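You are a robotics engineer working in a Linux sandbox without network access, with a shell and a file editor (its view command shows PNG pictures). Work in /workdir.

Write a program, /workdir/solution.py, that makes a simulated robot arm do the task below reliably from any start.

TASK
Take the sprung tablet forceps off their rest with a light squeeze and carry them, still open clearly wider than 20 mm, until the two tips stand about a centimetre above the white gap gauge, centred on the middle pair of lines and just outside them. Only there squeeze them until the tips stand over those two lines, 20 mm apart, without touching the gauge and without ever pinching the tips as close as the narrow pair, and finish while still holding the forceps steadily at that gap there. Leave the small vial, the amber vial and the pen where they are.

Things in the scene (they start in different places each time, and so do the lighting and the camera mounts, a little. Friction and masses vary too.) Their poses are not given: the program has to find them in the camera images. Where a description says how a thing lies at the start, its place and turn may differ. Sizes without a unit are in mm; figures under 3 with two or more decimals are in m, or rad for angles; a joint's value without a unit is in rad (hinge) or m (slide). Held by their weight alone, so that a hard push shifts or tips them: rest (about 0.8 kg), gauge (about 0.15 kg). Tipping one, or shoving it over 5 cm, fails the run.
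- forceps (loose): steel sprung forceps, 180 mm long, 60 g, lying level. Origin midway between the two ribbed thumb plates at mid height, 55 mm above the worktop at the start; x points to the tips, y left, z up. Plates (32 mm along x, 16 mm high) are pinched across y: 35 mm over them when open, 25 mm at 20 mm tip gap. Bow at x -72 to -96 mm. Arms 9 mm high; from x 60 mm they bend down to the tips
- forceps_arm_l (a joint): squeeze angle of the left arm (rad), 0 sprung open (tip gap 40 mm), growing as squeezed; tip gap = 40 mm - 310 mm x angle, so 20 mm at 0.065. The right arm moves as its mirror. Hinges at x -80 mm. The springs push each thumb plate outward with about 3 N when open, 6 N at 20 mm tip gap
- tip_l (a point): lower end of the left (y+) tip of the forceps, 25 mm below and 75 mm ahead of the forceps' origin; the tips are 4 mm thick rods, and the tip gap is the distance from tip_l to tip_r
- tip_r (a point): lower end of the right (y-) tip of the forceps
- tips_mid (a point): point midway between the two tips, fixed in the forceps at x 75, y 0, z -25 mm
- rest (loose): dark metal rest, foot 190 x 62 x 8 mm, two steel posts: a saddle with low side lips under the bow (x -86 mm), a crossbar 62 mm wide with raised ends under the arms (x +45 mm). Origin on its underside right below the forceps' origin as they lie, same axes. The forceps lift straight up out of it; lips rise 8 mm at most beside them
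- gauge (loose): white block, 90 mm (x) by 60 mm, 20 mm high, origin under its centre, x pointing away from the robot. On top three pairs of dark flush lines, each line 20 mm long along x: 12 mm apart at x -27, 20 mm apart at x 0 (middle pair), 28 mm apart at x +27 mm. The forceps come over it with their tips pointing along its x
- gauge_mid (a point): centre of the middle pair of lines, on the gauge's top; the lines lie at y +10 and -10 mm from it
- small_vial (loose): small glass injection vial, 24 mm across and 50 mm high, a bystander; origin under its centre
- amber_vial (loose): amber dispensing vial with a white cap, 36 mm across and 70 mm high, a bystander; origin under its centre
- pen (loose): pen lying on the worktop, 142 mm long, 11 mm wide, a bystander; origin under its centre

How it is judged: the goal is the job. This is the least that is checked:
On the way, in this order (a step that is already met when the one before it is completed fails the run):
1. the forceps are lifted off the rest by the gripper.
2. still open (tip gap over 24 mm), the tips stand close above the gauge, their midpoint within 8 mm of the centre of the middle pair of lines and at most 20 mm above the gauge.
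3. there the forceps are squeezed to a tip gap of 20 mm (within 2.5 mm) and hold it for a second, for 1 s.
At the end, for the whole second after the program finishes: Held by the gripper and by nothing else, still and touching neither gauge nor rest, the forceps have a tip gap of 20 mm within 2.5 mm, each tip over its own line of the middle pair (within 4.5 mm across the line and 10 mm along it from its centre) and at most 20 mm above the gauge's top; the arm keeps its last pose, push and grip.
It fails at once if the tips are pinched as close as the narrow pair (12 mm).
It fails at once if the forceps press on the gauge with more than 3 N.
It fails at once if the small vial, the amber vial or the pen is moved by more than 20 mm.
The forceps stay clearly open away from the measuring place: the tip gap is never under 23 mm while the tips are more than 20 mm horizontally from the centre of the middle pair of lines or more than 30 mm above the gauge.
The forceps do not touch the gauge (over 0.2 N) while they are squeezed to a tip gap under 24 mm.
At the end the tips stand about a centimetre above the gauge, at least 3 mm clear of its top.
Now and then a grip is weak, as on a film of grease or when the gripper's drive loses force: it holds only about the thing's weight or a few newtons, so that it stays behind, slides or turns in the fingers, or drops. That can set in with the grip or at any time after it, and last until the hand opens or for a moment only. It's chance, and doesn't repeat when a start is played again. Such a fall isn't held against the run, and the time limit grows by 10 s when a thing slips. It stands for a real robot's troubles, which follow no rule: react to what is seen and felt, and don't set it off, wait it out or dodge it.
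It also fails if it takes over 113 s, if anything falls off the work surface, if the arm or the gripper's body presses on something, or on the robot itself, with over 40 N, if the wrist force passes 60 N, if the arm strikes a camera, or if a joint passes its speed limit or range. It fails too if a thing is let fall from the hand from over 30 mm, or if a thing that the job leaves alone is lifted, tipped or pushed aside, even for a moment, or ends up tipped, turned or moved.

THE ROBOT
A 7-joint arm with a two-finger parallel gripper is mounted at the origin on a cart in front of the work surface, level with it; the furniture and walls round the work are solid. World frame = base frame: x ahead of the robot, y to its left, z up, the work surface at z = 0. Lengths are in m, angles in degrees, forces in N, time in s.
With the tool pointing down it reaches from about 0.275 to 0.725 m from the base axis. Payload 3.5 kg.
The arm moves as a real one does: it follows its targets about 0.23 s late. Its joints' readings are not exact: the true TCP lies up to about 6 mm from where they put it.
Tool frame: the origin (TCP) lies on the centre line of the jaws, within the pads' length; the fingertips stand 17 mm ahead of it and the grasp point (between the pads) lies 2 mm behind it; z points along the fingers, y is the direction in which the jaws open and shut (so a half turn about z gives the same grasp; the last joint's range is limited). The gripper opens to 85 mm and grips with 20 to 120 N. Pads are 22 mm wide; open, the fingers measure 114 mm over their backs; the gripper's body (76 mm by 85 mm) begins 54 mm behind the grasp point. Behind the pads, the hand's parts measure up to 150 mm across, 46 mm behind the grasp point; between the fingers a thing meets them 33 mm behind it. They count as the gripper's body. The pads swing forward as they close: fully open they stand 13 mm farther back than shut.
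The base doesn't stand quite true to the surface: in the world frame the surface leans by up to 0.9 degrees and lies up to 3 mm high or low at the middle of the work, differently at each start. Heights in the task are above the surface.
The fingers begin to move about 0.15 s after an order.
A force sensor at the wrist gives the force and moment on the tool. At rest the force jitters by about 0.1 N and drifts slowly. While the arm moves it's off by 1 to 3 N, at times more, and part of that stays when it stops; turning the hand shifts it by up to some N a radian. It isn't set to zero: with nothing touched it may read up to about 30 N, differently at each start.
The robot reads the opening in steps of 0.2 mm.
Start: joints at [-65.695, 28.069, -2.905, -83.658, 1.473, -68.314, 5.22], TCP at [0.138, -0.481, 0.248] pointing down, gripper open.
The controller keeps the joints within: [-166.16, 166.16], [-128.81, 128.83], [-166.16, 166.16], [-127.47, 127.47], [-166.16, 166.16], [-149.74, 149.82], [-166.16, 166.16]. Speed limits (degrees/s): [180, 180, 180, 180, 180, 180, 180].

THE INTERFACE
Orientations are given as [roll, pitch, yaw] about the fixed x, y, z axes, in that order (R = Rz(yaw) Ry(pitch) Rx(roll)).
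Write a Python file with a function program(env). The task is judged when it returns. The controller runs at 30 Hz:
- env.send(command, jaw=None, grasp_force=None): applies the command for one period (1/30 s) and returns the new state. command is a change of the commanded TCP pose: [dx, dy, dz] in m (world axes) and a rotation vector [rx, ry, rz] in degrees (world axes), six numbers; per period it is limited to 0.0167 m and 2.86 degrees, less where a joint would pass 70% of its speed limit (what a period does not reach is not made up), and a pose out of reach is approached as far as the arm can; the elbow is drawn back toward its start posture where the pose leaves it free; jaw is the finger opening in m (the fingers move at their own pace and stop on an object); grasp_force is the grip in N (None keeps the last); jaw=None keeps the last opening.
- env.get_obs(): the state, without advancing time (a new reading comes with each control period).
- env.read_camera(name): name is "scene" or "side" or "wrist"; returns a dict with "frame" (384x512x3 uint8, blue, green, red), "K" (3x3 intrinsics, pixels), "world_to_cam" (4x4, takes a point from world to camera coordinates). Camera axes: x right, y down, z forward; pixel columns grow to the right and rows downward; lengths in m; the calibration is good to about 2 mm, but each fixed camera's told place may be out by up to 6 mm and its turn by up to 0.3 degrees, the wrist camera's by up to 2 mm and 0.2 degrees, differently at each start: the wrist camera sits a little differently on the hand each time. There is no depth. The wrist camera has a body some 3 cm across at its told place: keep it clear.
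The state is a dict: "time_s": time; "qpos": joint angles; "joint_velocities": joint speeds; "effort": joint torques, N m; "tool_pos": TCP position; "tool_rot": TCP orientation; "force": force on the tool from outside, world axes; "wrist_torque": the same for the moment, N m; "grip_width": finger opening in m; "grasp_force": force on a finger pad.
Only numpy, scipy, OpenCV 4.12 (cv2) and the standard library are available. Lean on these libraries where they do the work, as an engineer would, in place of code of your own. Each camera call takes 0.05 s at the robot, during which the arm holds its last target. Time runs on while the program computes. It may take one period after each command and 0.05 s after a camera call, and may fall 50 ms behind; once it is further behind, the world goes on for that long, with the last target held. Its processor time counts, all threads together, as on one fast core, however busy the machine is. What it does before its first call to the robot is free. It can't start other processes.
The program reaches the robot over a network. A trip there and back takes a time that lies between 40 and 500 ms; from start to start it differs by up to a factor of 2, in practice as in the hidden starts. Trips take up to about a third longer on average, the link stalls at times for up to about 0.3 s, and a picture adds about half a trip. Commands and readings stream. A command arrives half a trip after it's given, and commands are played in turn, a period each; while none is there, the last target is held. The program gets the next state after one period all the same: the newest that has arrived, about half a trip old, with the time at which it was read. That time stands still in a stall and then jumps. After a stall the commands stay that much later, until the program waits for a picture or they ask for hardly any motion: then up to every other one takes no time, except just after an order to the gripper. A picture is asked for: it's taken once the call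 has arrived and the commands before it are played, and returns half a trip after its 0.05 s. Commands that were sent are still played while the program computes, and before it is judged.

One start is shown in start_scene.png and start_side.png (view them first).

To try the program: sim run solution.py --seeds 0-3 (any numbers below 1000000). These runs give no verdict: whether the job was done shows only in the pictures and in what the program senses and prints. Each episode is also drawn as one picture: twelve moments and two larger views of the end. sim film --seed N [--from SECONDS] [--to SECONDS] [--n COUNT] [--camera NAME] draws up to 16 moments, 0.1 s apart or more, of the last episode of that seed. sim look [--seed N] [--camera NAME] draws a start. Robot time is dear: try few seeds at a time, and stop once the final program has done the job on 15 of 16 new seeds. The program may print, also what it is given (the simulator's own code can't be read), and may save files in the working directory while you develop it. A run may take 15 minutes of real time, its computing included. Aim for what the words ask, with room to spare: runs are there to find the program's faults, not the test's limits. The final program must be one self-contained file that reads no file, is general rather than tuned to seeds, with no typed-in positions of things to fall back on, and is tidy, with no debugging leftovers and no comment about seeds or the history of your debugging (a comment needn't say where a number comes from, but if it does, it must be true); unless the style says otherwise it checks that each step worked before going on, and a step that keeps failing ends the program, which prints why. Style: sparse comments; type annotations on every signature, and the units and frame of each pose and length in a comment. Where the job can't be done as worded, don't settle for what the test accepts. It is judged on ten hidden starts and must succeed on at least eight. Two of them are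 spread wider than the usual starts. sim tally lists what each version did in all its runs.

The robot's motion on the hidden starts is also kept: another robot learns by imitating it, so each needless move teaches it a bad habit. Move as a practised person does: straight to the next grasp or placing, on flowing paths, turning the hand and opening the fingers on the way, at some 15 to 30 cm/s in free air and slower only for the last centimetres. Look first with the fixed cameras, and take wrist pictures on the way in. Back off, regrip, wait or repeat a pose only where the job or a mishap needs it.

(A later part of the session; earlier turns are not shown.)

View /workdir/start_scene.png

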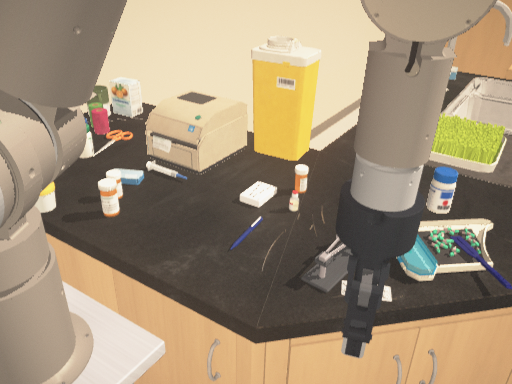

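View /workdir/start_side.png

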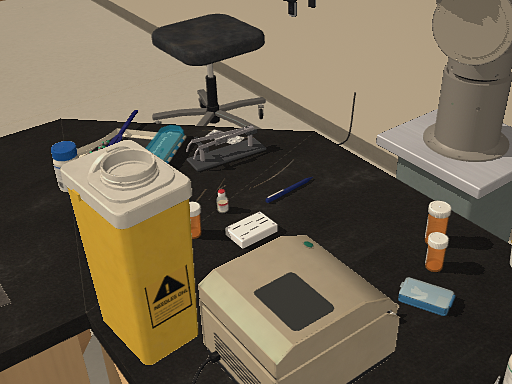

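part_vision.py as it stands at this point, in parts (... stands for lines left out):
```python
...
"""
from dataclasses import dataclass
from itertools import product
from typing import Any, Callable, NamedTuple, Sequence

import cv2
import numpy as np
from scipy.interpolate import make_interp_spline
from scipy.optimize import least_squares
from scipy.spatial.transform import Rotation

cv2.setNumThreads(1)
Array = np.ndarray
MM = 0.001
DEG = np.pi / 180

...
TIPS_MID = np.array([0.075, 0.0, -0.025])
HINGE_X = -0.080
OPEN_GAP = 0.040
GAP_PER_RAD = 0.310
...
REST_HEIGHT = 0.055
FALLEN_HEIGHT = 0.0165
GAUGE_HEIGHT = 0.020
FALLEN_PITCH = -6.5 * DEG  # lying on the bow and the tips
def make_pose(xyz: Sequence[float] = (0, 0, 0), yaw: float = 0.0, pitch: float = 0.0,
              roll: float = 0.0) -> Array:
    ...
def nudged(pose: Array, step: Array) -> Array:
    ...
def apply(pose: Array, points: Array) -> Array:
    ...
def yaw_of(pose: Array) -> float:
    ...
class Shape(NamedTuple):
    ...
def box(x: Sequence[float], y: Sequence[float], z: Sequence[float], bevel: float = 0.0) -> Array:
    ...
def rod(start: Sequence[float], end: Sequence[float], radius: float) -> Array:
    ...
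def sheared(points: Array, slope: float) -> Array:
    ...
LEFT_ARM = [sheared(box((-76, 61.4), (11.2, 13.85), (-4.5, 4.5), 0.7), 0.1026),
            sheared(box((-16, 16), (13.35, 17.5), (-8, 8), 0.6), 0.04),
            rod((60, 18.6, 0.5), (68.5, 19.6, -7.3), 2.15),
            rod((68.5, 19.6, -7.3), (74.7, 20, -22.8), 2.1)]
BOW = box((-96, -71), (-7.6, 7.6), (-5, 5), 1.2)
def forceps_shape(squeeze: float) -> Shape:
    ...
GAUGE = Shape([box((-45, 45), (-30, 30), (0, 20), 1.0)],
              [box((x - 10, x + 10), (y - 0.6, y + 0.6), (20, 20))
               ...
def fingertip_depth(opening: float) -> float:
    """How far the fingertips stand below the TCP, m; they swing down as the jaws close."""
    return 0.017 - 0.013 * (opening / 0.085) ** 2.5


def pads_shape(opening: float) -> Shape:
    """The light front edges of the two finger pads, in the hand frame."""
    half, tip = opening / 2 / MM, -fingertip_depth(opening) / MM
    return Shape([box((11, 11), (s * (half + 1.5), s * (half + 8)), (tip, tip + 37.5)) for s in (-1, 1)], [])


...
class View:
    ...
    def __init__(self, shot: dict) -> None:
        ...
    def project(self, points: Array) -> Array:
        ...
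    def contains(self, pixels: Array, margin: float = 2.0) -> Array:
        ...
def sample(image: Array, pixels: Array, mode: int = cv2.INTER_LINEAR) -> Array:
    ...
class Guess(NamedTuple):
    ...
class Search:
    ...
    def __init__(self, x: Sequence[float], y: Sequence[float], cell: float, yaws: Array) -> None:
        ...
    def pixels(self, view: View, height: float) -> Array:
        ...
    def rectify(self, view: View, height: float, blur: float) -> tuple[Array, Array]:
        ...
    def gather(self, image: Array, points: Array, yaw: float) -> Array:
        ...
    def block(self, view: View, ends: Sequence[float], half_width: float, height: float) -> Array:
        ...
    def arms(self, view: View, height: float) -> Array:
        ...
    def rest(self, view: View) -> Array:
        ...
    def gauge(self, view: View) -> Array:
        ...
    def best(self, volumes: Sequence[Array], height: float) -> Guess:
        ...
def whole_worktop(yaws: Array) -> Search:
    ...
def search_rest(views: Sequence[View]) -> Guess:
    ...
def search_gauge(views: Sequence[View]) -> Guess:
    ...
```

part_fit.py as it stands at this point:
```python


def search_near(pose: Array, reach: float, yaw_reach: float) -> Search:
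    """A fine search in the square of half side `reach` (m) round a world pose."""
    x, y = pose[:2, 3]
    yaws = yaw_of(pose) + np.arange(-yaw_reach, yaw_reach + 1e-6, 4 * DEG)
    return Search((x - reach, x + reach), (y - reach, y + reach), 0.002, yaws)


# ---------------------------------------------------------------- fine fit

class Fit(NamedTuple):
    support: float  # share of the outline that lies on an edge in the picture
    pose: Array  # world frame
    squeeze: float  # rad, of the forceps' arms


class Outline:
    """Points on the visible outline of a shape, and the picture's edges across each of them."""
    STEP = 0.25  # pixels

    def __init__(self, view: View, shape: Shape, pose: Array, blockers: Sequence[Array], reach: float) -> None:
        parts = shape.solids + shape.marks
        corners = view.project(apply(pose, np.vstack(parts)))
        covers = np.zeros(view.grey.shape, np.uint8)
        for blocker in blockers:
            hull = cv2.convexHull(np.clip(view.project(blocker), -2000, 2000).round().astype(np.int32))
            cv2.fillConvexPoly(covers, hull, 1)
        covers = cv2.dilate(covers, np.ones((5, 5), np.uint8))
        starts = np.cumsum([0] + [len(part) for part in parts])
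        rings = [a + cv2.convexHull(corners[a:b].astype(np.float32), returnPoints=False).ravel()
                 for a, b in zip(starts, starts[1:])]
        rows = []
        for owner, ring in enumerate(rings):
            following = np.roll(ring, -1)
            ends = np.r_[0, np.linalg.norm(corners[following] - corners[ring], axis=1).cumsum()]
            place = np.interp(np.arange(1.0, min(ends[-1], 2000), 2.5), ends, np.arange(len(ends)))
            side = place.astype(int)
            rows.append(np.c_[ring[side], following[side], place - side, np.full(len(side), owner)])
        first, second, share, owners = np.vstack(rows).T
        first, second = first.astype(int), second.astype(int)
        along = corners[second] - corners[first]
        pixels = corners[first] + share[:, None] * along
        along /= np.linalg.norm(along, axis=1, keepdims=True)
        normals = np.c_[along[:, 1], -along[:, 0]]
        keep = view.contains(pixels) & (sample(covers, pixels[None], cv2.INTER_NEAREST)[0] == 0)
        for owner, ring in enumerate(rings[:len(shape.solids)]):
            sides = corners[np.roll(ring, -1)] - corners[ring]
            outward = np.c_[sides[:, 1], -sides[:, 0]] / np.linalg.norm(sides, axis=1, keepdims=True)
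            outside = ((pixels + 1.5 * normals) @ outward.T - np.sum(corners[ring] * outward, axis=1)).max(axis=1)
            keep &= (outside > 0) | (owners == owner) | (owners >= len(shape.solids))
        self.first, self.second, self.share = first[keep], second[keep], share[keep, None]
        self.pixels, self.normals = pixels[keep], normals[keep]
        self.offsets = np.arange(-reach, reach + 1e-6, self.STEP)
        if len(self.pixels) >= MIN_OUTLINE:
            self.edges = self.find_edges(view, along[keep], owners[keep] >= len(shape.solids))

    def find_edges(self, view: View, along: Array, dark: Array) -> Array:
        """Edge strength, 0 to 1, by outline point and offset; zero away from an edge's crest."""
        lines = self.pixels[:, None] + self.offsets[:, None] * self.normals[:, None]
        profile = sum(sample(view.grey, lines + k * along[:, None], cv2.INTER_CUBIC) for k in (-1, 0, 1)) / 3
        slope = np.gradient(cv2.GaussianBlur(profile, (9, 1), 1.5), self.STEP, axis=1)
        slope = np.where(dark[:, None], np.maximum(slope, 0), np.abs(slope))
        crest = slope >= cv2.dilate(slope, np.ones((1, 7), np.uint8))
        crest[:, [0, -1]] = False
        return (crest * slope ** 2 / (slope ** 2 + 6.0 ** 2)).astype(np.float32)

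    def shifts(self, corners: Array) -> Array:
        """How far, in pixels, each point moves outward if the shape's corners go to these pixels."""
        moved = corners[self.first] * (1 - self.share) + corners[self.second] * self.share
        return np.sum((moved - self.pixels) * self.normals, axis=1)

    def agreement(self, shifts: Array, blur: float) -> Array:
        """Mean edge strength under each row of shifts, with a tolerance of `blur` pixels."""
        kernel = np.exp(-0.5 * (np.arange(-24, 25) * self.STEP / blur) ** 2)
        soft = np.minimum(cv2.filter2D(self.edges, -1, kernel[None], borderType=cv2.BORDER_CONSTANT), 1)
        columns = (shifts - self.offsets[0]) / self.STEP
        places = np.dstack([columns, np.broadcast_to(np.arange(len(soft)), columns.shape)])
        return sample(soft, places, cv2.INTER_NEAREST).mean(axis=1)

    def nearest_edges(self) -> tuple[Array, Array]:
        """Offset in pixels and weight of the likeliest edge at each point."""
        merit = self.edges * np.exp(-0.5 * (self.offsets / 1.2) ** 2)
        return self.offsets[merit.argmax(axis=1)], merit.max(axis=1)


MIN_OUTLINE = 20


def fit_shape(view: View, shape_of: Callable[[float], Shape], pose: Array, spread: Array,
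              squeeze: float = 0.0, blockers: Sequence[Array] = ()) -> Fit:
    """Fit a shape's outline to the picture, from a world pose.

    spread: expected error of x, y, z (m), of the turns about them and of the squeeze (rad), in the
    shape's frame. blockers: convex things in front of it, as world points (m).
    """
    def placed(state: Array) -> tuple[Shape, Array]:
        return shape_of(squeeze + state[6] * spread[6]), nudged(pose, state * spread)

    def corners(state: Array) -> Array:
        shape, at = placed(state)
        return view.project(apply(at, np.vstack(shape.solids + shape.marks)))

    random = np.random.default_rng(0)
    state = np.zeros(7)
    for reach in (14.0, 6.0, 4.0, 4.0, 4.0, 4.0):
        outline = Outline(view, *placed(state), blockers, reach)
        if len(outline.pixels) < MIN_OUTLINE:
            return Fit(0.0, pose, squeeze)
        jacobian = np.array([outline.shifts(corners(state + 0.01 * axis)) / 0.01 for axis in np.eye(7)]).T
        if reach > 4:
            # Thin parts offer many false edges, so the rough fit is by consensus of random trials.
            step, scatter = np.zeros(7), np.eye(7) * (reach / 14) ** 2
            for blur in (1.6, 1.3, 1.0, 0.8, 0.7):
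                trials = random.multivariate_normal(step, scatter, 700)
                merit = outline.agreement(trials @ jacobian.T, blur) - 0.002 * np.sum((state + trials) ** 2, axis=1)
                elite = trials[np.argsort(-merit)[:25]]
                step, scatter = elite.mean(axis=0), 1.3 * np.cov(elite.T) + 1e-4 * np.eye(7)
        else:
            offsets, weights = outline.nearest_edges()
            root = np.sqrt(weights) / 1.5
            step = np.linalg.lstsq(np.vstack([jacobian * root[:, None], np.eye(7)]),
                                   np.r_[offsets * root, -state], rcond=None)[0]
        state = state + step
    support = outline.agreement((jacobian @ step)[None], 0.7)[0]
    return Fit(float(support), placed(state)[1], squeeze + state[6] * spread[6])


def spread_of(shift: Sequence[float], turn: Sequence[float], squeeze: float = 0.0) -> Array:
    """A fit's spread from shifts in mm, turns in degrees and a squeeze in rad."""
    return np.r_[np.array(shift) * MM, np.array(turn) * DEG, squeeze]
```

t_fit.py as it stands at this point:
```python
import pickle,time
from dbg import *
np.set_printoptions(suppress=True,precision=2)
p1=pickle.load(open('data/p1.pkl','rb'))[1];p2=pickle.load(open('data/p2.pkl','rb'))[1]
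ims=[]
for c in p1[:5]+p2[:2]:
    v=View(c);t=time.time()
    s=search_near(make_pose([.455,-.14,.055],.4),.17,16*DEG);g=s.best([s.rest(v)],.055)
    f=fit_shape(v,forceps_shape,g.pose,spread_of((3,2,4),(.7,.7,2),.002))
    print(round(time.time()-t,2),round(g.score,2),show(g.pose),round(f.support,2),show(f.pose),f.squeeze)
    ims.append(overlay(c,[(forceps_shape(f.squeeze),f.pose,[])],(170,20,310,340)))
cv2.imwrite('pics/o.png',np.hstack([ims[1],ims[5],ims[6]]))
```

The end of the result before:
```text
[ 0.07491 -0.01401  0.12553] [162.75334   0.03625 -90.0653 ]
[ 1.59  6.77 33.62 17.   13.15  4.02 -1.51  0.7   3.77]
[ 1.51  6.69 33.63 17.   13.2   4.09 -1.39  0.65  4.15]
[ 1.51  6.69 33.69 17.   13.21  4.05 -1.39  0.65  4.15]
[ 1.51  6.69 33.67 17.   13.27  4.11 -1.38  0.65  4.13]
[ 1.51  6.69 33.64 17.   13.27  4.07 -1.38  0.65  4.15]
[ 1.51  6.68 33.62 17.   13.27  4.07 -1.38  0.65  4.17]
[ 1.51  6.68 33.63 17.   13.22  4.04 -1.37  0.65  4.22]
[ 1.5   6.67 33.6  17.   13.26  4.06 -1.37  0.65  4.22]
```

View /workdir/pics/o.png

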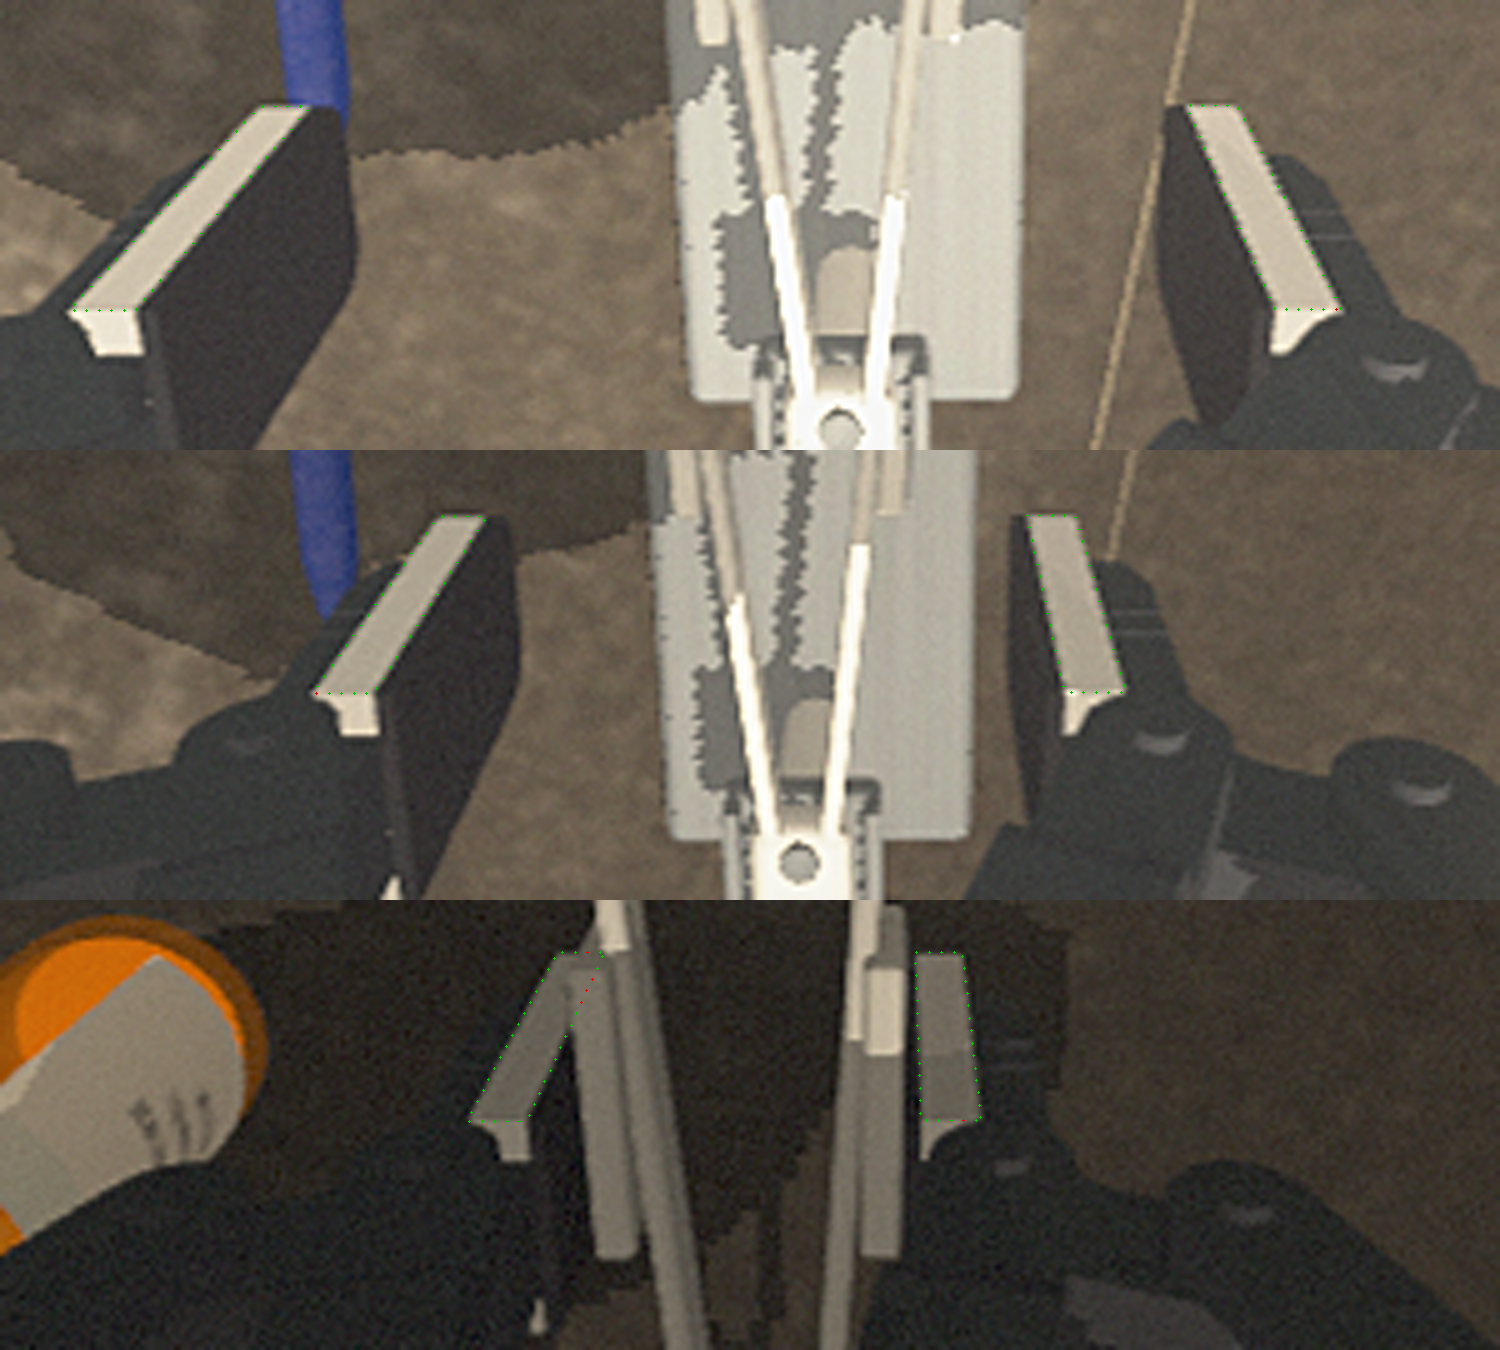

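```bash
cd /workdir; python - <<'E'
s=open('part_vision.py').read()
s=s.replace('''-fingertip_depth(opening) / MM
''','''3 - fingertip_depth(opening) / MM
''').replace("s * (half + 8)), (tip, tip + 37.5))","s * (half + 6.7)), (tip, tip + 33.6))").replace("0.013 * (opening / 0.085) ** 2.5","0.0132 * (opening / 0.085) ** 2.7")
s=s.replace("from scipy.interpolate import make_interp_spline\nfrom scipy.optimize import least_squares\n","")
open('part_vision.py','w').write(s)
s=open('part_fit.py').read()
s=s.replace("np.arange(1.0, min(ends[-1], 2000), 2.5)","np.arange(1.0, ends[-1], max(2.5, ends[-1] / 70))")
s=s.replace("MIN_OUTLINE = 20\n\n\n","").replace("MIN_OUTLINE","self.FEWEST",1).replace("MIN_OUTLINE","Outline.FEWEST").replace("    STEP = 0.25  # pixels\n","    STEP = 0.25  # pixels\n    FEWEST = 20  # points\n")
open('part_fit.py','w').write(s)
E
cat > part_ctl.py <<'E'


# ---------------------------------------------------------------- robot

# The hand frame lies at the TCP: x towards the wrist camera, y left, z up out of the fingers.
TOOL_TO_HAND = make_pose(roll=np.pi)
# The wrist camera's told mount, and the part of the palm that hides its view: m, hand frame.
CAMERA_MOUNT = make_pose((0.07491, -0.01401, 0.12553), -90.065 * DEG, 0.036 * DEG, 162.753 * DEG)
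PALM = box((-70, -12), (-70, 70), (33, 34))
PERIOD = 1 / 30  # s
GRIP_FORCE = 20.0  # N, the least there is; the opening sets the squeeze
TRAVEL, NEAR, CREEP = 0.27, 0.14, 0.05  # m/s
TURN_SPEED = 60 * DEG  # rad/s
JAW_SPEED = 0.05  # m/s


class Leg(NamedTuple):
    pose: Array  # of the hand, world frame
    speed: float  # m/s
    jaw: float | None = None  # opening at the leg's end, m
    seconds: float = PERIOD  # least duration


def raised(pose: Array, height: float) -> Array:
    """The pose moved up along the world's z by the height, m."""
    return make_pose((0, 0, height)) @ pose


def at_height(pose: Array, height: float) -> Array:
    """The pose moved along the world's z to the height, m."""
    return raised(pose, height - pose[2, 3])


def turn_between(start: Array, end: Array) -> Array:
    """Rotation vector (rad, world axes) from one world pose to another."""
    return cv2.Rodrigues(end[:3, :3] @ start[:3, :3].T)[0].ravel()


class Robot:
    def __init__(self, env: Any) -> None:
        self.env = env
        self.obs = env.get_obs()
        self.target = self.measured()  # commanded hand pose, world frame
        self.jaw = float(self.obs["grip_width"])  # commanded opening, m
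        self.moved_at = 0.0  # s

    def measured(self) -> Array:
        """The hand's pose in the world frame by the newest reading."""
        return make_pose(self.obs["tool_pos"], *np.radians(self.obs["tool_rot"])[::-1]) @ TOOL_TO_HAND

    def look(self, camera: str) -> View:
        view = View(self.env.read_camera(camera))
        self.obs = self.env.get_obs()
        return view

    def step(self, pose: Array, jaw: float) -> None:
        change = np.r_[pose[:3, 3] - self.target[:3, 3], turn_between(self.target, pose) / DEG]
        self.obs = self.env.send(change.tolist(), jaw=float(jaw), grasp_force=GRIP_FORCE)
        self.target, self.jaw = pose, jaw
        if np.abs(change).max() > 1e-9:
            self.moved_at = self.obs["time_s"]

    def hold(self, seconds: float) -> None:
        for _ in range(round(seconds / PERIOD)):
            self.step(self.target, self.jaw)

    def move(self, legs: Sequence[Leg], alarm: Callable[[], bool] = lambda: False, blend: float = 0.45) -> bool:
        """Run through the legs, rounding corners over `blend` s. Brakes and gives False on an alarm."""
        start = self.target
        path = [np.r_[start[:3, 3], 0, 0, 0, self.jaw]]
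        for leg in legs:
            last = path[-1]
            end = np.r_[leg.pose[:3, 3], turn_between(start, leg.pose), last[6] if leg.jaw is None else leg.jaw]
            seconds = max(np.linalg.norm((end - last)[:3]) / leg.speed, leg.seconds,
                          np.linalg.norm((end - last)[3:6]) / TURN_SPEED, abs(end[6] - last[6]) / JAW_SPEED)
            path += list(np.linspace(last, end, int(np.ceil(seconds / PERIOD - 1e-6)) + 1)[1:])
        window = np.hanning(round(blend / PERIOD) + 2)[1:-1]
        tick, last, calm = 1, len(path) - 1, True
        while tick < last + len(window):
            point = np.average([path[min(max(tick - k, 0), last)] for k in range(len(window))], 0, window)
            pose = make_pose(point[:3])
            pose[:3, :3] = cv2.Rodrigues(point[3:6])[0] @ start[:3, :3]
            self.step(pose, point[6])
            if calm and alarm():
                last, calm = min(tick, last), False
            tick += 1
        return calm

    def resync(self) -> None:
        """Take the arm's small standing error out of the target, if it has surely come to rest."""
        if self.obs["time_s"] - self.moved_at > 0.5 and np.abs(self.obs["joint_velocities"]).max() < 0.6:
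            self.target = self.measured()


# ---------------------------------------------------------------- the job

APPROACH_JAW, CARRY_JAW, SET_JAW = 0.052, 0.030, 0.0247  # openings, m
SET_GAP = 0.020  # m
GAP_PER_JAW = 2.1
HOVER = 0.080  # m, TCP above the forceps for the picture before a grasp
CARRY_HEIGHT = 0.120  # m, TCP, world frame
OVERVIEW_HEIGHT = 0.240  # m, TCP, world frame
GRASP = make_pose((-0.004, 0, 0))  # hand in the forceps frame, towards their heavy end
TIP_HEIGHT = 0.010  # m above the gauge
SIGHTING_HEIGHT = 0.042  # m above the gauge, for the picture before the descent
HELD_FORCE = 1.0  # N on a pad
GOOD_FIT = 0.6
SURE_GAUGE = 2.2
TRIES = 4


class Failure(Exception):
    """The job can't go on."""


class Slip(Exception):
    """The forceps have moved in the fingers, or left them."""


def mm(lengths: Any) -> str:
    return np.array2string(np.asarray(lengths) / MM, precision=1, floatmode="fixed", suppress_small=True)


class Job:
    def __init__(self, env: Any) -> None:
        self.robot = Robot(env)
        self.fixed = [self.robot.look("scene"), self.robot.look("side")]
        self.rest = search_rest(self.fixed).pose  # the forceps as they lie on it, world frame
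        self.gauge = search_gauge(self.fixed)
        self.fingers = np.eye(4)  # where the wrist camera sees the fingers, hand frame
        self.held = np.linalg.inv(GRASP)  # the forceps, hand frame
        self.pad_force: float | None = None  # N, with the forceps hanging in the fingers

    def say(self, text: str) -> None:
        print(f"{self.robot.obs['time_s']:5.1f} s  {text}")

    # ---- seeing

    def look_down(self) -> tuple[View, Array]:
        """A wrist picture and the hand's world pose when it was taken."""
        view = self.robot.look("wrist")
        return view, view.pose @ np.linalg.inv(CAMERA_MOUNT)

    def see_fingers(self, view: View, hand: Array) -> None:
        pads = pads_shape(self.robot.jaw)
        fit = fit_shape(view, lambda _: pads, hand, spread_of((1.5, 1.5, 1.5), (0.1, 0.1, 0.1)))
        if fit.support > GOOD_FIT:
            self.fingers = np.linalg.inv(hand) @ fit.pose
        self.say(f"fingers {mm(self.fingers[:3, 3])} mm, fit {fit.support:.2f}")

    def see_on_rest(self, view: View, hand: Array) -> Fit:
        search = search_near(self.rest, 0.17, 16 * DEG)
        guess = search.best([search.rest(view)], REST_HEIGHT)
        return fit_shape(view, forceps_shape, guess.pose, spread_of((3, 2, 4), (0.6, 0.6, 2), 0.001),
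                         blockers=[apply(hand, PALM)])

    def see_gauge(self, view: View, blockers: Sequence[Array]) -> bool:
        """Refine the gauge's pose if the picture shows it."""
        def fit_from(pose: Array) -> Fit:
            level = make_pose(pose[:3, 3], yaw_of(pose))
            return fit_shape(view, lambda _: GAUGE, level, spread_of((2, 2, 4), (0.5, 0.5, 3)), blockers=blockers)

        if not view.contains(view.project(self.gauge.pose[:3, 3]), 30):
            return False
        search = search_near(self.gauge.pose, 0.12, 24 * DEG)
        fit = fit_from(search.best([search.gauge(view)], 0.0).pose)
        if fit.support > 0.7:
            self.gauge = Guess(np.inf, fit.pose)
        self.say(f"gauge {mm(fit.pose[:3, 3])} {yaw_of(fit.pose) / DEG:.1f} fit {fit.support:.2f}")
        return fit.support > 0.7

    def see_held(self, view: View, hand: Array) -> Fit:
        squeeze = (OPEN_GAP - SET_GAP - 1.97 * (self.robot.jaw - SET_JAW)) / GAP_PER_RAD
        palm = [apply(hand, PALM)]
        fit = fit_shape(view, forceps_shape, hand @ self.held, spread_of((2, 1, 2), (0.7, 1.5, 0.7), 0.005), squeeze, palm)
        return fit

    # ---- acting

    def pick(self) -> None:
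        robot = self.robot
        robot.move([Leg(raised(self.rest @ GRASP, HOVER), TRAVEL, APPROACH_JAW)])
        robot.hold(0.1)
        view, hand = self.look_down()
        self.see_fingers(view, hand)
        fit = self.see_on_rest(view, hand)
        self.say(f"forceps {mm(fit.pose[:3, 3])} {yaw_of(fit.pose) / DEG:.1f} fit {fit.support:.2f} coarse {mm(self.rest[:3, 3])} {yaw_of(self.rest) / DEG:.1f}")
        if fit.support < GOOD_FIT:
            raise Failure("no forceps")
        self.rest = make_pose(fit.pose[:3, 3], yaw_of(fit.pose))
        if not self.see_gauge(view, [apply(hand, PALM)]) and self.gauge.score < SURE_GAUGE:
            self.gauge = search_gauge([robot.look("scene"), self.fixed[1]])
        grasp = self.rest @ GRASP @ np.linalg.inv(self.fingers)
        swing = fingertip_depth(CARRY_JAW) - fingertip_depth(0.036)
        robot.move([Leg(raised(grasp, 0.02), NEAR), Leg(grasp, 0.07), Leg(grasp, CREEP, 0.038),
                    Leg(raised(grasp, swing), CREEP, CARRY_JAW, 0.3)], blend=0.3)
        for _ in range(45):
            if robot.obs["grip_width"] < CARRY_JAW + 0.001:
                break
            robot.hold(PERIOD)
        self.say(f"gripped {mm(robot.obs['grip_width'])} {robot.obs['grasp_force']:.2f} N err {mm(robot.measured()[:3, 3] - robot.target[:3, 3])}")
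        robot.resync()
        self.held = np.linalg.inv(grasp) @ self.rest

    def over_gauge(self, height: float) -> Array:
        """The hand's world pose that puts the level forceps' tips at the height (m) over the middle lines."""
        gauge = self.gauge.pose
        tips = make_pose(apply(gauge, np.array([0, 0, GAUGE_HEIGHT + height])), yaw_of(gauge))
        return tips @ make_pose(-TIPS_MID) @ np.linalg.inv(self.held)

    def sight(self) -> tuple[Array, float]:
        view, hand = self.look_down()
        fit = self.see_held(view, hand)
        held = np.linalg.inv(hand) @ fit.pose
        blockers = [apply(fit.pose, part) for part in forceps_shape(fit.squeeze).solids]
        seen = self.see_gauge(view, blockers)
        tips = apply(np.linalg.inv(self.gauge.pose) @ fit.pose, TIPS_MID) - [0, 0, GAUGE_HEIGHT]
        gap = OPEN_GAP - GAP_PER_RAD * fit.squeeze
        self.say(f"held {mm(held[:3, 3])} {Rotation.from_matrix(held[:3, :3]).as_euler('xyz', degrees=True).round(1)} fit {fit.support:.2f} tips {mm(tips)} gap {mm(gap)} F {self.robot.obs['grasp_force']:.3f} lag {mm(hand[:3, 3] - self.robot.target[:3, 3])}")
        if not seen or fit.support < GOOD_FIT:
            raise Failure("not seen")
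        self.held = held
        return tips, gap

    def run(self) -> None:
        robot = self.robot
        self.pick()
        goal = self.over_gauge(SIGHTING_HEIGHT)
        robot.move([Leg(at_height(robot.target, CARRY_HEIGHT), NEAR), Leg(at_height(goal, CARRY_HEIGHT), 0.22), Leg(goal, NEAR)])
        robot.hold(0.1)
        self.sight()
        robot.move([Leg(self.over_gauge(TIP_HEIGHT + 0.01), 0.08), Leg(self.over_gauge(TIP_HEIGHT), CREEP)], blend=0.3)
        robot.hold(0.3)
        self.sight()
        robot.move([Leg(self.over_gauge(TIP_HEIGHT), CREEP, SET_JAW, 0.4)], blend=0.2)
        robot.hold(0.3)
        self.sight()
        robot.hold(0.5)
        self.sight()


def program(env: Any) -> None:
    try:
        Job(env).run()
    except Failure as reason:
        print(f"Stopped: {reason}")
E
cat > part_rec.py <<'E'


import pickle, os, traceback
class Rec:
    def __init__(s, env): s.env=env; s.log=[]; s.pics=[]
    def get_obs(s): return s.env.get_obs()
    def send(s, c, jaw=None, grasp_force=None):
        o=s.env.send(c,jaw=jaw,grasp_force=grasp_force); s.log.append((c,jaw,o)); return o
    def read_camera(s, n):
        c=s.env.read_camera(n); s.pics.append(dict(c,name=n,obs=s.env.get_obs(),tick=len(s.log),jaw=s.log[-1][1] if s.log else .085)); return c
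_program=program
def program(env):
    r=Rec(env)
    try: _program(r)
    except Exception: print(traceback.format_exc())
    i=0
    while True:
        try: f=open(f'/workdir/data/r{i}.pkl','xb'); break
        except FileExistsError: i+=1
    pickle.dump((r.log,r.pics),f); f.close(); print('saved',i)
E
cat > build.sh <<'E'
cat part_vision.py part_fit.py part_ctl.py > solution.py; cp solution.py pv.py; cat solution.py part_rec.py > dev.py
E
bash build.sh; sim run dev.py --seeds 0,2,3,4
```

```text
seed 0: ran (15.78 s, 0.47 s of it while the program computed)
  peaks (forces smoothed over 0.04 s; joint_speed as a share of its limit): {'wrist_N': 1.52, 'joint_speed': 0.26}
  printed:
      4.9 s  fingers [-1.7 -1.3  1.5] mm, fit 0.95
      4.9 s  forceps [608.9  83.3  60.6] -20.8 fit 0.85 coarse [616.0  92.0  55.0] -18.0
      6.9 s  gripped 30.9 4.40 N err [-0.0 -3.1  2.2]
     10.1 s  gauge [ 499.0 -150.9    2.6] 8.8 fit 0.95
     10.1 s  held [ 1.6 -1.3 -0.5] [ 0.4 -1.  -1.5] fit 0.87 tips [ 2.4  5.5 44.8] gap 30.3 F 4.583 lag [ 0.4 -3.1  5.6]
     11.7 s  gauge [ 499.0 -151.1    2.8] 8.8 fit 0.92
     11.7 s  held [ 1.4 -1.2 -0.9] [ 0.7 -1.2 -1.6] fit 0.87 tips [-0.3 -2.8 13.0] gap 30.3 F 4.583 lag [ 0.0 -3.0  2.7]
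     13.2 s  gauge [ 499.0 -151.1    2.9] 8.8 fit 0.92
     13.2 s  held [ 1.1 -1.5 -1.2] [ 0.4 -1.4 -1.7] fit 0.85 tips [-0.6 -3.7 12.5] gap 19.9 F 6.678 lag [-0.1 -3.0  2.2]
     14.3 s  gauge [ 499.0 -151.0    2.8] 8.8 fit 0.91
     14.3 s  held [ 1.0 -1.5 -1.3] [ 0.4 -1.6 -1.7] fit 0.85 tips [-0.6 -3.7 12.8] gap 19.9 F 6.677 lag [-0.1 -3.1  2.2]
    saved 2
seed 2: ran (17.81 s, 0.47 s of it while the program computed)
  peaks (forces smoothed over 0.04 s; joint_speed as a share of its limit): {'wrist_N': 3.99, 'joint_speed': 0.22}
  printed:
      5.3 s  fingers [-2.1 -0.9  0.6] mm, fit 0.95
      5.3 s  forceps [635.7  89.7  56.3] 2.3 fit 0.78 coarse [644.0 104.0  55.0] 6.0
      8.1 s  gripped 30.9 4.22 N err [-1.0 -0.4  0.5]
     11.4 s  gauge [ 602.5 -244.5   -2.4] -18.4 fit 0.91
     11.4 s  held [ 3.0 -0.9  0.5] [ 0.2 -2.2  0.1] fit 0.87 tips [ 5.6 28.6 49.5] gap 30.9 F 4.188 lag [-1.1  1.3  2.6]
     13.4 s  gauge [ 602.7 -244.7   -1.6] -18.3 fit 0.91
     13.4 s  held [ 2.7 -0.9  0.3] [ 0.3 -2.4  0.1] fit 0.89 tips [-0.5 -0.3 10.7] gap 30.8 F 4.185 lag [-0.3 -0.3  1.2]
     15.0 s  gauge [ 602.8 -244.7   -1.8] -18.4 fit 0.91
     15.0 s  held [ 2.1 -0.7 -0.3] [ 0.2 -2.9  0. ] fit 0.85 tips [-1.7 -0.7 10.5] gap 20.2 F 7.454 lag [-1.4 -0.2  0.1]
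     16.2 s  gauge [ 602.7 -244.7   -1.8] -18.4 fit 0.91
     16.2 s  held [ 2.1 -0.7 -0.3] [ 0.1 -3.3 -0. ] fit 0.85 tips [-1.3 -0.9 10.9] gap 20.2 F 7.454 lag [-1.3 -0.3  0.2]
    saved 3
seed 3: ran (14.82 s, 0.45 s of it while the program computed)
  peaks (forces smoothed over 0.04 s; joint_speed as a share of its limit): {'wrist_N': 6.0, 'joint_speed': 0.15}
  printed:
      3.7 s  fingers [-0.5 -0.8  1.6] mm, fit 0.91
      3.7 s  forceps [ 458.8 -223.0   51.6] -6.7 fit 0.75 coarse [ 456.0 -220.0   55.0] -6.0
      5.7 s  gripped 30.9 4.85 N err [ 0.4 -3.4  2.6]
      9.1 s  gauge [588.3  89.6  -0.4] -14.1 fit 0.89
      9.1 s  held [ 2.5 -0.7 -0.8] [ 0.3 -1.6 -1.3] fit 0.85 tips [-3.8 -4.7 47.8] gap 30.3 F 4.538 lag [-0.1 -4.3  5.2]
     10.7 s  gauge [588.3  89.5  -0.7] -14.1 fit 0.83
     10.7 s  held [ 2.3 -0.7 -1.2] [ 0.3 -2.4 -1.4] fit 0.85 tips [ 0.9 -3.1 14.4] gap 30.3 F 4.540 lag [-0.3 -3.1  2.8]
     12.2 s  gauge [588.3  89.5  -0.7] -14.0 fit 0.84
     12.2 s  held [ 2.2 -1.0 -1.2] [ 0.2 -2.9 -1.6] fit 0.85 tips [ 0.8 -3.6 13.3] gap 19.9 F 6.633 lag [-0.3 -2.9  2.1]
     13.3 s  gauge [588.3  89.5  -0.7] -14.0 fit 0.85
     13.3 s  held [ 2.1 -1.0 -1.4] [ 0.1 -2.7 -1.6] fit 0.84 tips [ 0.7 -3.6 13.0] gap 19.9 F 6.633 lag [-0.2 -3.0  2.2]
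    saved 0
seed 4: ran (14.54 s, 0.5 s of it while the program computed)
  peaks (forces smoothed over 0.04 s; joint_speed as a share of its limit): {'wrist_N': 4.91, 'joint_speed': 0.2}
  printed:
      4.6 s  fingers [-0.4 -0.7 -0.7] mm, fit 0.97
      4.6 s  forceps [562.6  -9.9  57.1] -22.8 fit 0.80 coarse [560.0  -4.0  55.0] -24.0
      4.6 s  gauge [ 604.8 -151.2   -0.3] -13.4 fit 0.92
      6.6 s  gripped 30.5 4.60 N err [ 0.5 -3.0  2.4]
      9.0 s  gauge [ 605.2 -151.1    1.0] -13.4 fit 0.91
      9.0 s  held [ 2.3 -0.6 -3.3] [-0.1 -0.9 -1.1] fit 0.90 tips [-0.6 -3.3 44.9] gap 30.6 F 4.484 lag [ 0.2 -1.7  5.2]
     10.5 s  gauge [ 605.0 -151.2    1.1] -13.5 fit 0.87
     10.5 s  held [ 2.2 -0.6 -3.5] [-0.1 -1.2 -1.2] fit 0.91 tips [ 1.3 -3.6 13.2] gap 30.5 F 4.482 lag [-0.0 -3.6  2.7]
     12.0 s  gauge [ 605.0 -151.2    1.1] -13.4 fit 0.85
     12.0 s  held [ 1.5 -0.8 -4.2] [ 0.  -2.1 -1.4] fit 0.87 tips [ 0.7 -3.4 13.3] gap 20.2 F 6.631 lag [ 0.1 -3.0  2.1]
     13.0 s  gauge [ 605.0 -151.2    1.1] -13.4 fit 0.86
     13.0 s  held [ 1.5 -0.7 -4.3] [ 0.  -2.1 -1.4] fit 0.88 tips [ 0.6 -3.4 13.2] gap 20.2 F 6.631 lag [ 0.0 -3.0  2.2]
    saved 1
seed 0 drawn, picture: /workdir/pics/film_8_0.png
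seed 2 drawn, picture: /workdir/pics/film_8_2.png
seed 3 drawn, picture: /workdir/pics/film_8_3.png
seed 4 drawn, picture: /workdir/pics/film_8_4.png
4 run
```

View /workdir/pics/film_8_2.png

```bash
cd /workdir; cat > plotlog.py <<'E'
import pickle,sys,numpy as np,cv2
rows=[]
for i in sys.argv[1:]:
    l,p=pickle.load(open(f'data/r{i}.pkl','rb'));t=np.array([o['time_s'] for _,_,o in l]);T=t[-1]
    im=np.full((330,1600,3),255,np.uint8)
    P=np.array([o['tool_pos'] for *_,o in l]);F=np.array([o['force'] for *_,o in l])
    qd=np.array([abs(o['joint_velocities']).max() for *_,o in l])
    for y,sc,col in((P[:,2],1200,(255,0,0)),(np.array([o['grasp_force'] for *_,o in l]),35,(0,0,255)),(np.array([o['grip_width'] for *_,o in l]),3500,(0,150,0)),(F[:,2]-F[0,2]+10,15,(150,150,150)),(qd,5,(0,180,255))):
        cv2.polylines(im,[np.c_[t/T*1590,325-y*sc].astype(np.int32)],False,col,1,cv2.LINE_AA)
    for s in range(int(T)+1):cv2.putText(im,str(s),(int(s/T*1590),12),0,.4,(0,0,0))
    for c in p:cv2.circle(im,(int(c['obs']['time_s']/T*1590),20),4,(0,0,0),-1)
    rows.append(im)
cv2.imwrite('pics/o.png',np.vstack(rows))
E
python plotlog.py 0 1 2 3; python -c "
import pickle,numpy as np
np.set_printoptions(precision=2,suppress=True,linewidth=150)
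l,p=pickle.load(open('data/r0.pkl','rb'))
for c,j,o in l:
  if 3<o['time_s']<4.3 or 5.3<o['time_s']<7.3 or 10.2<o['time_s']<11.3: print(round(o['time_s'],2),o['tool_pos']*1e3,abs(o['joint_velocities']).max().round(2),round(o['grasp_force'],3),round(o['grip_width'],4))
"
```

View /workdir/pics/o.png

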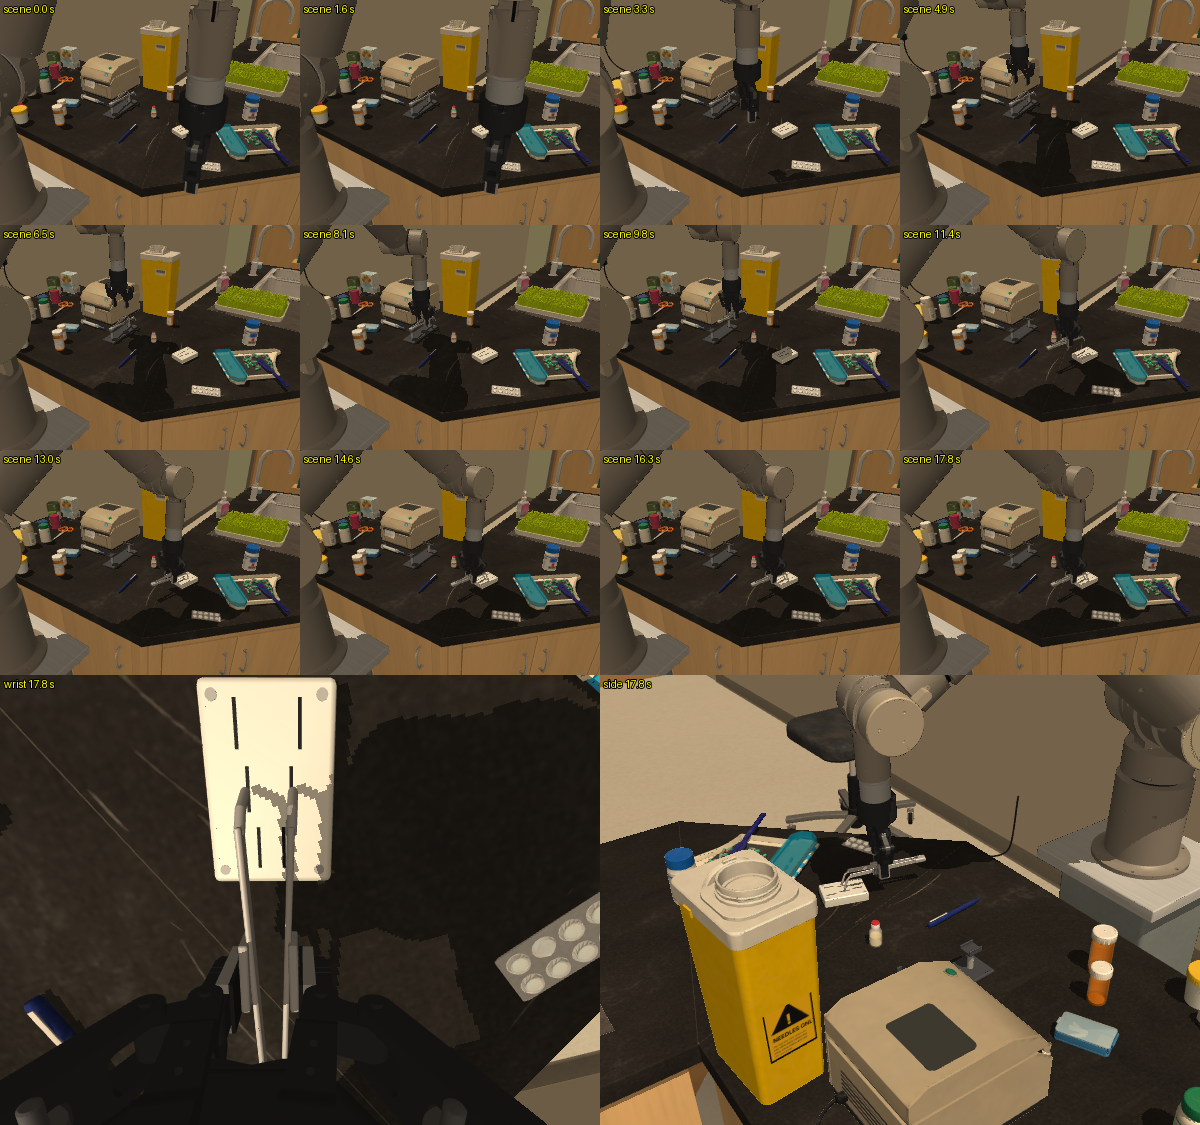

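```text
3.02 [ 383.02 -278.29  162.41] 22.92 0.0 0.0576
3.06 [ 389.33 -272.65  159.84] 22.35 0.0 0.0569
3.09 [ 395.87 -267.18  157.45] 22.21 0.0 0.0561
3.12 [ 402.5  -261.81  155.16] 21.47 0.0 0.0554
3.77 [ 451.16 -223.51  137.62] 0.92 0.0 0.052
3.8 [ 451.3  -223.37  137.56] 0.76 0.0 0.052
3.83 [ 451.41 -223.25  137.52] 0.6 0.0 0.052
3.87 [ 451.49 -223.16  137.48] 0.34 0.0 0.052
3.9 [ 451.55 -223.1   137.45] 0.33 0.0 0.052
3.92 [ 451.59 -223.06  137.43] 0.33 0.0 0.052
3.96 [ 451.63 -223.01  137.4 ] 0.33 0.0 0.052
4.0 [ 451.67 -222.96  137.38] 0.21 0.0 0.052
4.03 [ 451.7  -222.92  137.36] 0.19 0.0 0.052
4.07 [ 451.73 -222.88  137.34] 0.18 0.0 0.052
4.1 [ 451.76 -222.84  137.32] 0.16 0.0 0.052
4.13 [ 451.78 -222.81  137.31] 0.2 0.0 0.052
4.17 [ 451.79 -222.78  137.3 ] 0.74 0.0 0.052
4.2 [ 451.8  -222.75  137.27] 1.34 0.0 0.052
4.23 [ 451.8  -222.71  137.2 ] 2.09 0.0 0.052
4.27 [ 451.87 -222.73  136.98] 2.75 0.0 0.052
4.29 [ 452.02 -222.8   136.65] 3.3 0.0 0.052
5.33 [ 453.84 -224.31   52.82] 2.83 0.0 0.0418
5.37 [ 454.04 -224.39   52.7 ] 2.76 0.0 0.0403
5.4 [ 454.33 -224.51   52.69] 2.88 0.0 0.039
5.42 [ 454.58 -224.61   52.71] 2.67 0.0 0.038
5.47 [ 454.91 -224.72   52.74] 2.86 0.0 0.0367
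5.5 [ 455.07 -224.78   52.74] 2.68 0.038 0.0357
5.53 [ 455.18 -224.85   52.76] 2.75 3.055 0.0349
5.57 [ 455.36 -224.98   52.87] 2.73 3.227 0.0339
5.6 [ 455.48 -225.08   52.93] 2.7 3.666 0.033
5.63 [ 455.6  -225.17   53.  ] 2.63 4.016 0.0322
5.66 [ 455.71 -225.24   53.07] 2.52 4.254 0.0317
5.7 [ 455.85 -225.28   53.12] 2.51 4.846 0.0309
5.73 [ 455.96 -225.31   53.16] 2.35 4.999 0.0305
5.77 [ 456.01 -225.32   53.18] 2.36 5.132 0.0302
5.8 [ 456.02 -225.32   53.2 ] 2.35 5.148 0.0302
5.83 [ 456.03 -225.3    53.2 ] 2.3 5.142 0.03
5.86 [ 456.03 -225.3    53.2 ] 2.27 5.121 0.03
5.9 [ 456.03 -225.3    53.21] 2.32 5.139 0.03
5.93 [ 456.03 -225.3    53.21] 2.22 5.137 0.03
5.97 [ 456.03 -225.3    53.21] 2.13 5.133 0.03
6.0 [ 456.03 -225.3    53.21] 2.32 5.134 0.03
6.03 [ 456.03 -225.3    53.21] 2.14 5.134 0.03
6.07 [ 456.03 -225.3    53.21] 2.13 5.131 0.03
6.1 [ 456.03 -225.3    53.21] 2.08 5.131 0.03
6.13 [ 456.04 -225.3    53.21] 2.12 5.129 0.03
6.17 [ 456.03 -225.3    53.21] 1.99 5.121 0.03
6.2 [ 456.03 -225.3    53.22] 2.08 5.01 0.03
6.23 [ 456.03 -225.29   53.24] 1.95 4.742 0.03
6.27 [ 455.95 -225.2    53.28] 2.16 4.583 0.03
6.3 [ 455.59 -224.94   53.33] 2.86 4.542 0.03
6.33 [ 455.15 -224.65   53.49] 4.01 4.539 0.03
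6.37 [ 454.7  -224.42   53.81] 5.06 4.537 0.03
6.4 [ 454.16 -224.19   54.44] 6.63 4.537 0.03
6.43 [ 453.77 -224.07   55.8 ] 8.39 4.538 0.03
6.47 [ 453.74 -224.13   58.05] 10.06 4.539 0.03
6.5 [ 453.92 -224.28   61.01] 11.55 4.54 0.03
6.53 [ 454.19 -224.44   64.48] 13.09 4.541 0.03
6.57 [ 454.5  -224.63   68.36] 14.37 4.541 0.03
6.6 [ 454.82 -224.8    72.54] 15.28 4.541 0.03
6.63 [ 455.1  -224.94   76.91] 16.21 4.541 0.03
6.66 [ 455.27 -225.01   80.24] 16.62 4.541 0.03
6.7 [ 455.47 -225.07   85.82] 17.2 4.541 0.03
6.73 [ 455.59 -225.04   90.27] 16.96 4.541 0.03
6.77 [ 455.69 -224.87   94.63] 16.49 4.541 0.03
6.8 [ 455.82 -224.47   98.85] 15.48 4.54 0.03
6.83 [ 455.99 -223.69  102.83] 14.13 4.536 0.03
6.87 [ 456.25 -222.39  106.5 ] 12.3 4.537 0.03
6.9 [ 456.6  -220.44  109.76] 10.22 4.536 0.03
6.93 [ 457.05 -217.74  112.56] 12.77 4.535 0.03
6.97 [ 457.82 -214.3   114.97] 15.31 4.536 0.03
7.0 [ 459.3  -210.27  117.13] 18.02 4.537 0.03
7.03 [ 460.73 -205.48  118.87] 20.55 4.536 0.03
7.07 [ 461.79 -199.95  120.07] 22.35 4.538 0.03
7.1 [ 462.72 -193.94  120.85] 23.72 4.539 0.03
7.13 [ 463.45 -187.6   121.41] 24.94 4.539 0.03
7.16 [ 463.91 -182.68  121.75] 25.43 4.539 0.03
7.2 [ 464.74 -174.24  122.17] 26.26 4.54 0.03
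7.23 [ 465.64 -167.4   122.39] 26.66 4.54 0.03
7.27 [ 466.77 -160.52  122.58] 27.13 4.54 0.03
10.82 [513.13 106.09  57.88] 0.17 4.54 0.03
10.86 [513.13 106.09  57.86] 0.09 4.54 0.03
10.89 [513.13 106.09  57.84] 0.16 4.539 0.03
10.93 [513.12 106.09  57.82] 0.12 4.539 0.03
10.96 [513.12 106.09  57.81] 0.15 4.539 0.03
10.99 [513.12 106.09  57.8 ] 0.15 4.54 0.03
11.03 [513.12 106.09  57.79] 0.15 4.54 0.03
11.06 [513.12 106.09  57.78] 0.12 4.54 0.03
11.08 [513.12 106.09  57.78] 0.24 4.539 0.03
11.12 [513.12 106.09  57.77] 0.13 4.54 0.03
11.16 [513.12 106.09  57.76] 0.11 4.54 0.03
11.19 [513.12 106.09  57.76] 0.09 4.539 0.03
11.22 [513.12 106.1   57.76] 0.06 4.539 0.03
11.26 [513.12 106.1   57.75] 0.06 4.539 0.03
11.29 [513.15 106.11  57.76] 0.33 4.552 0.03
```

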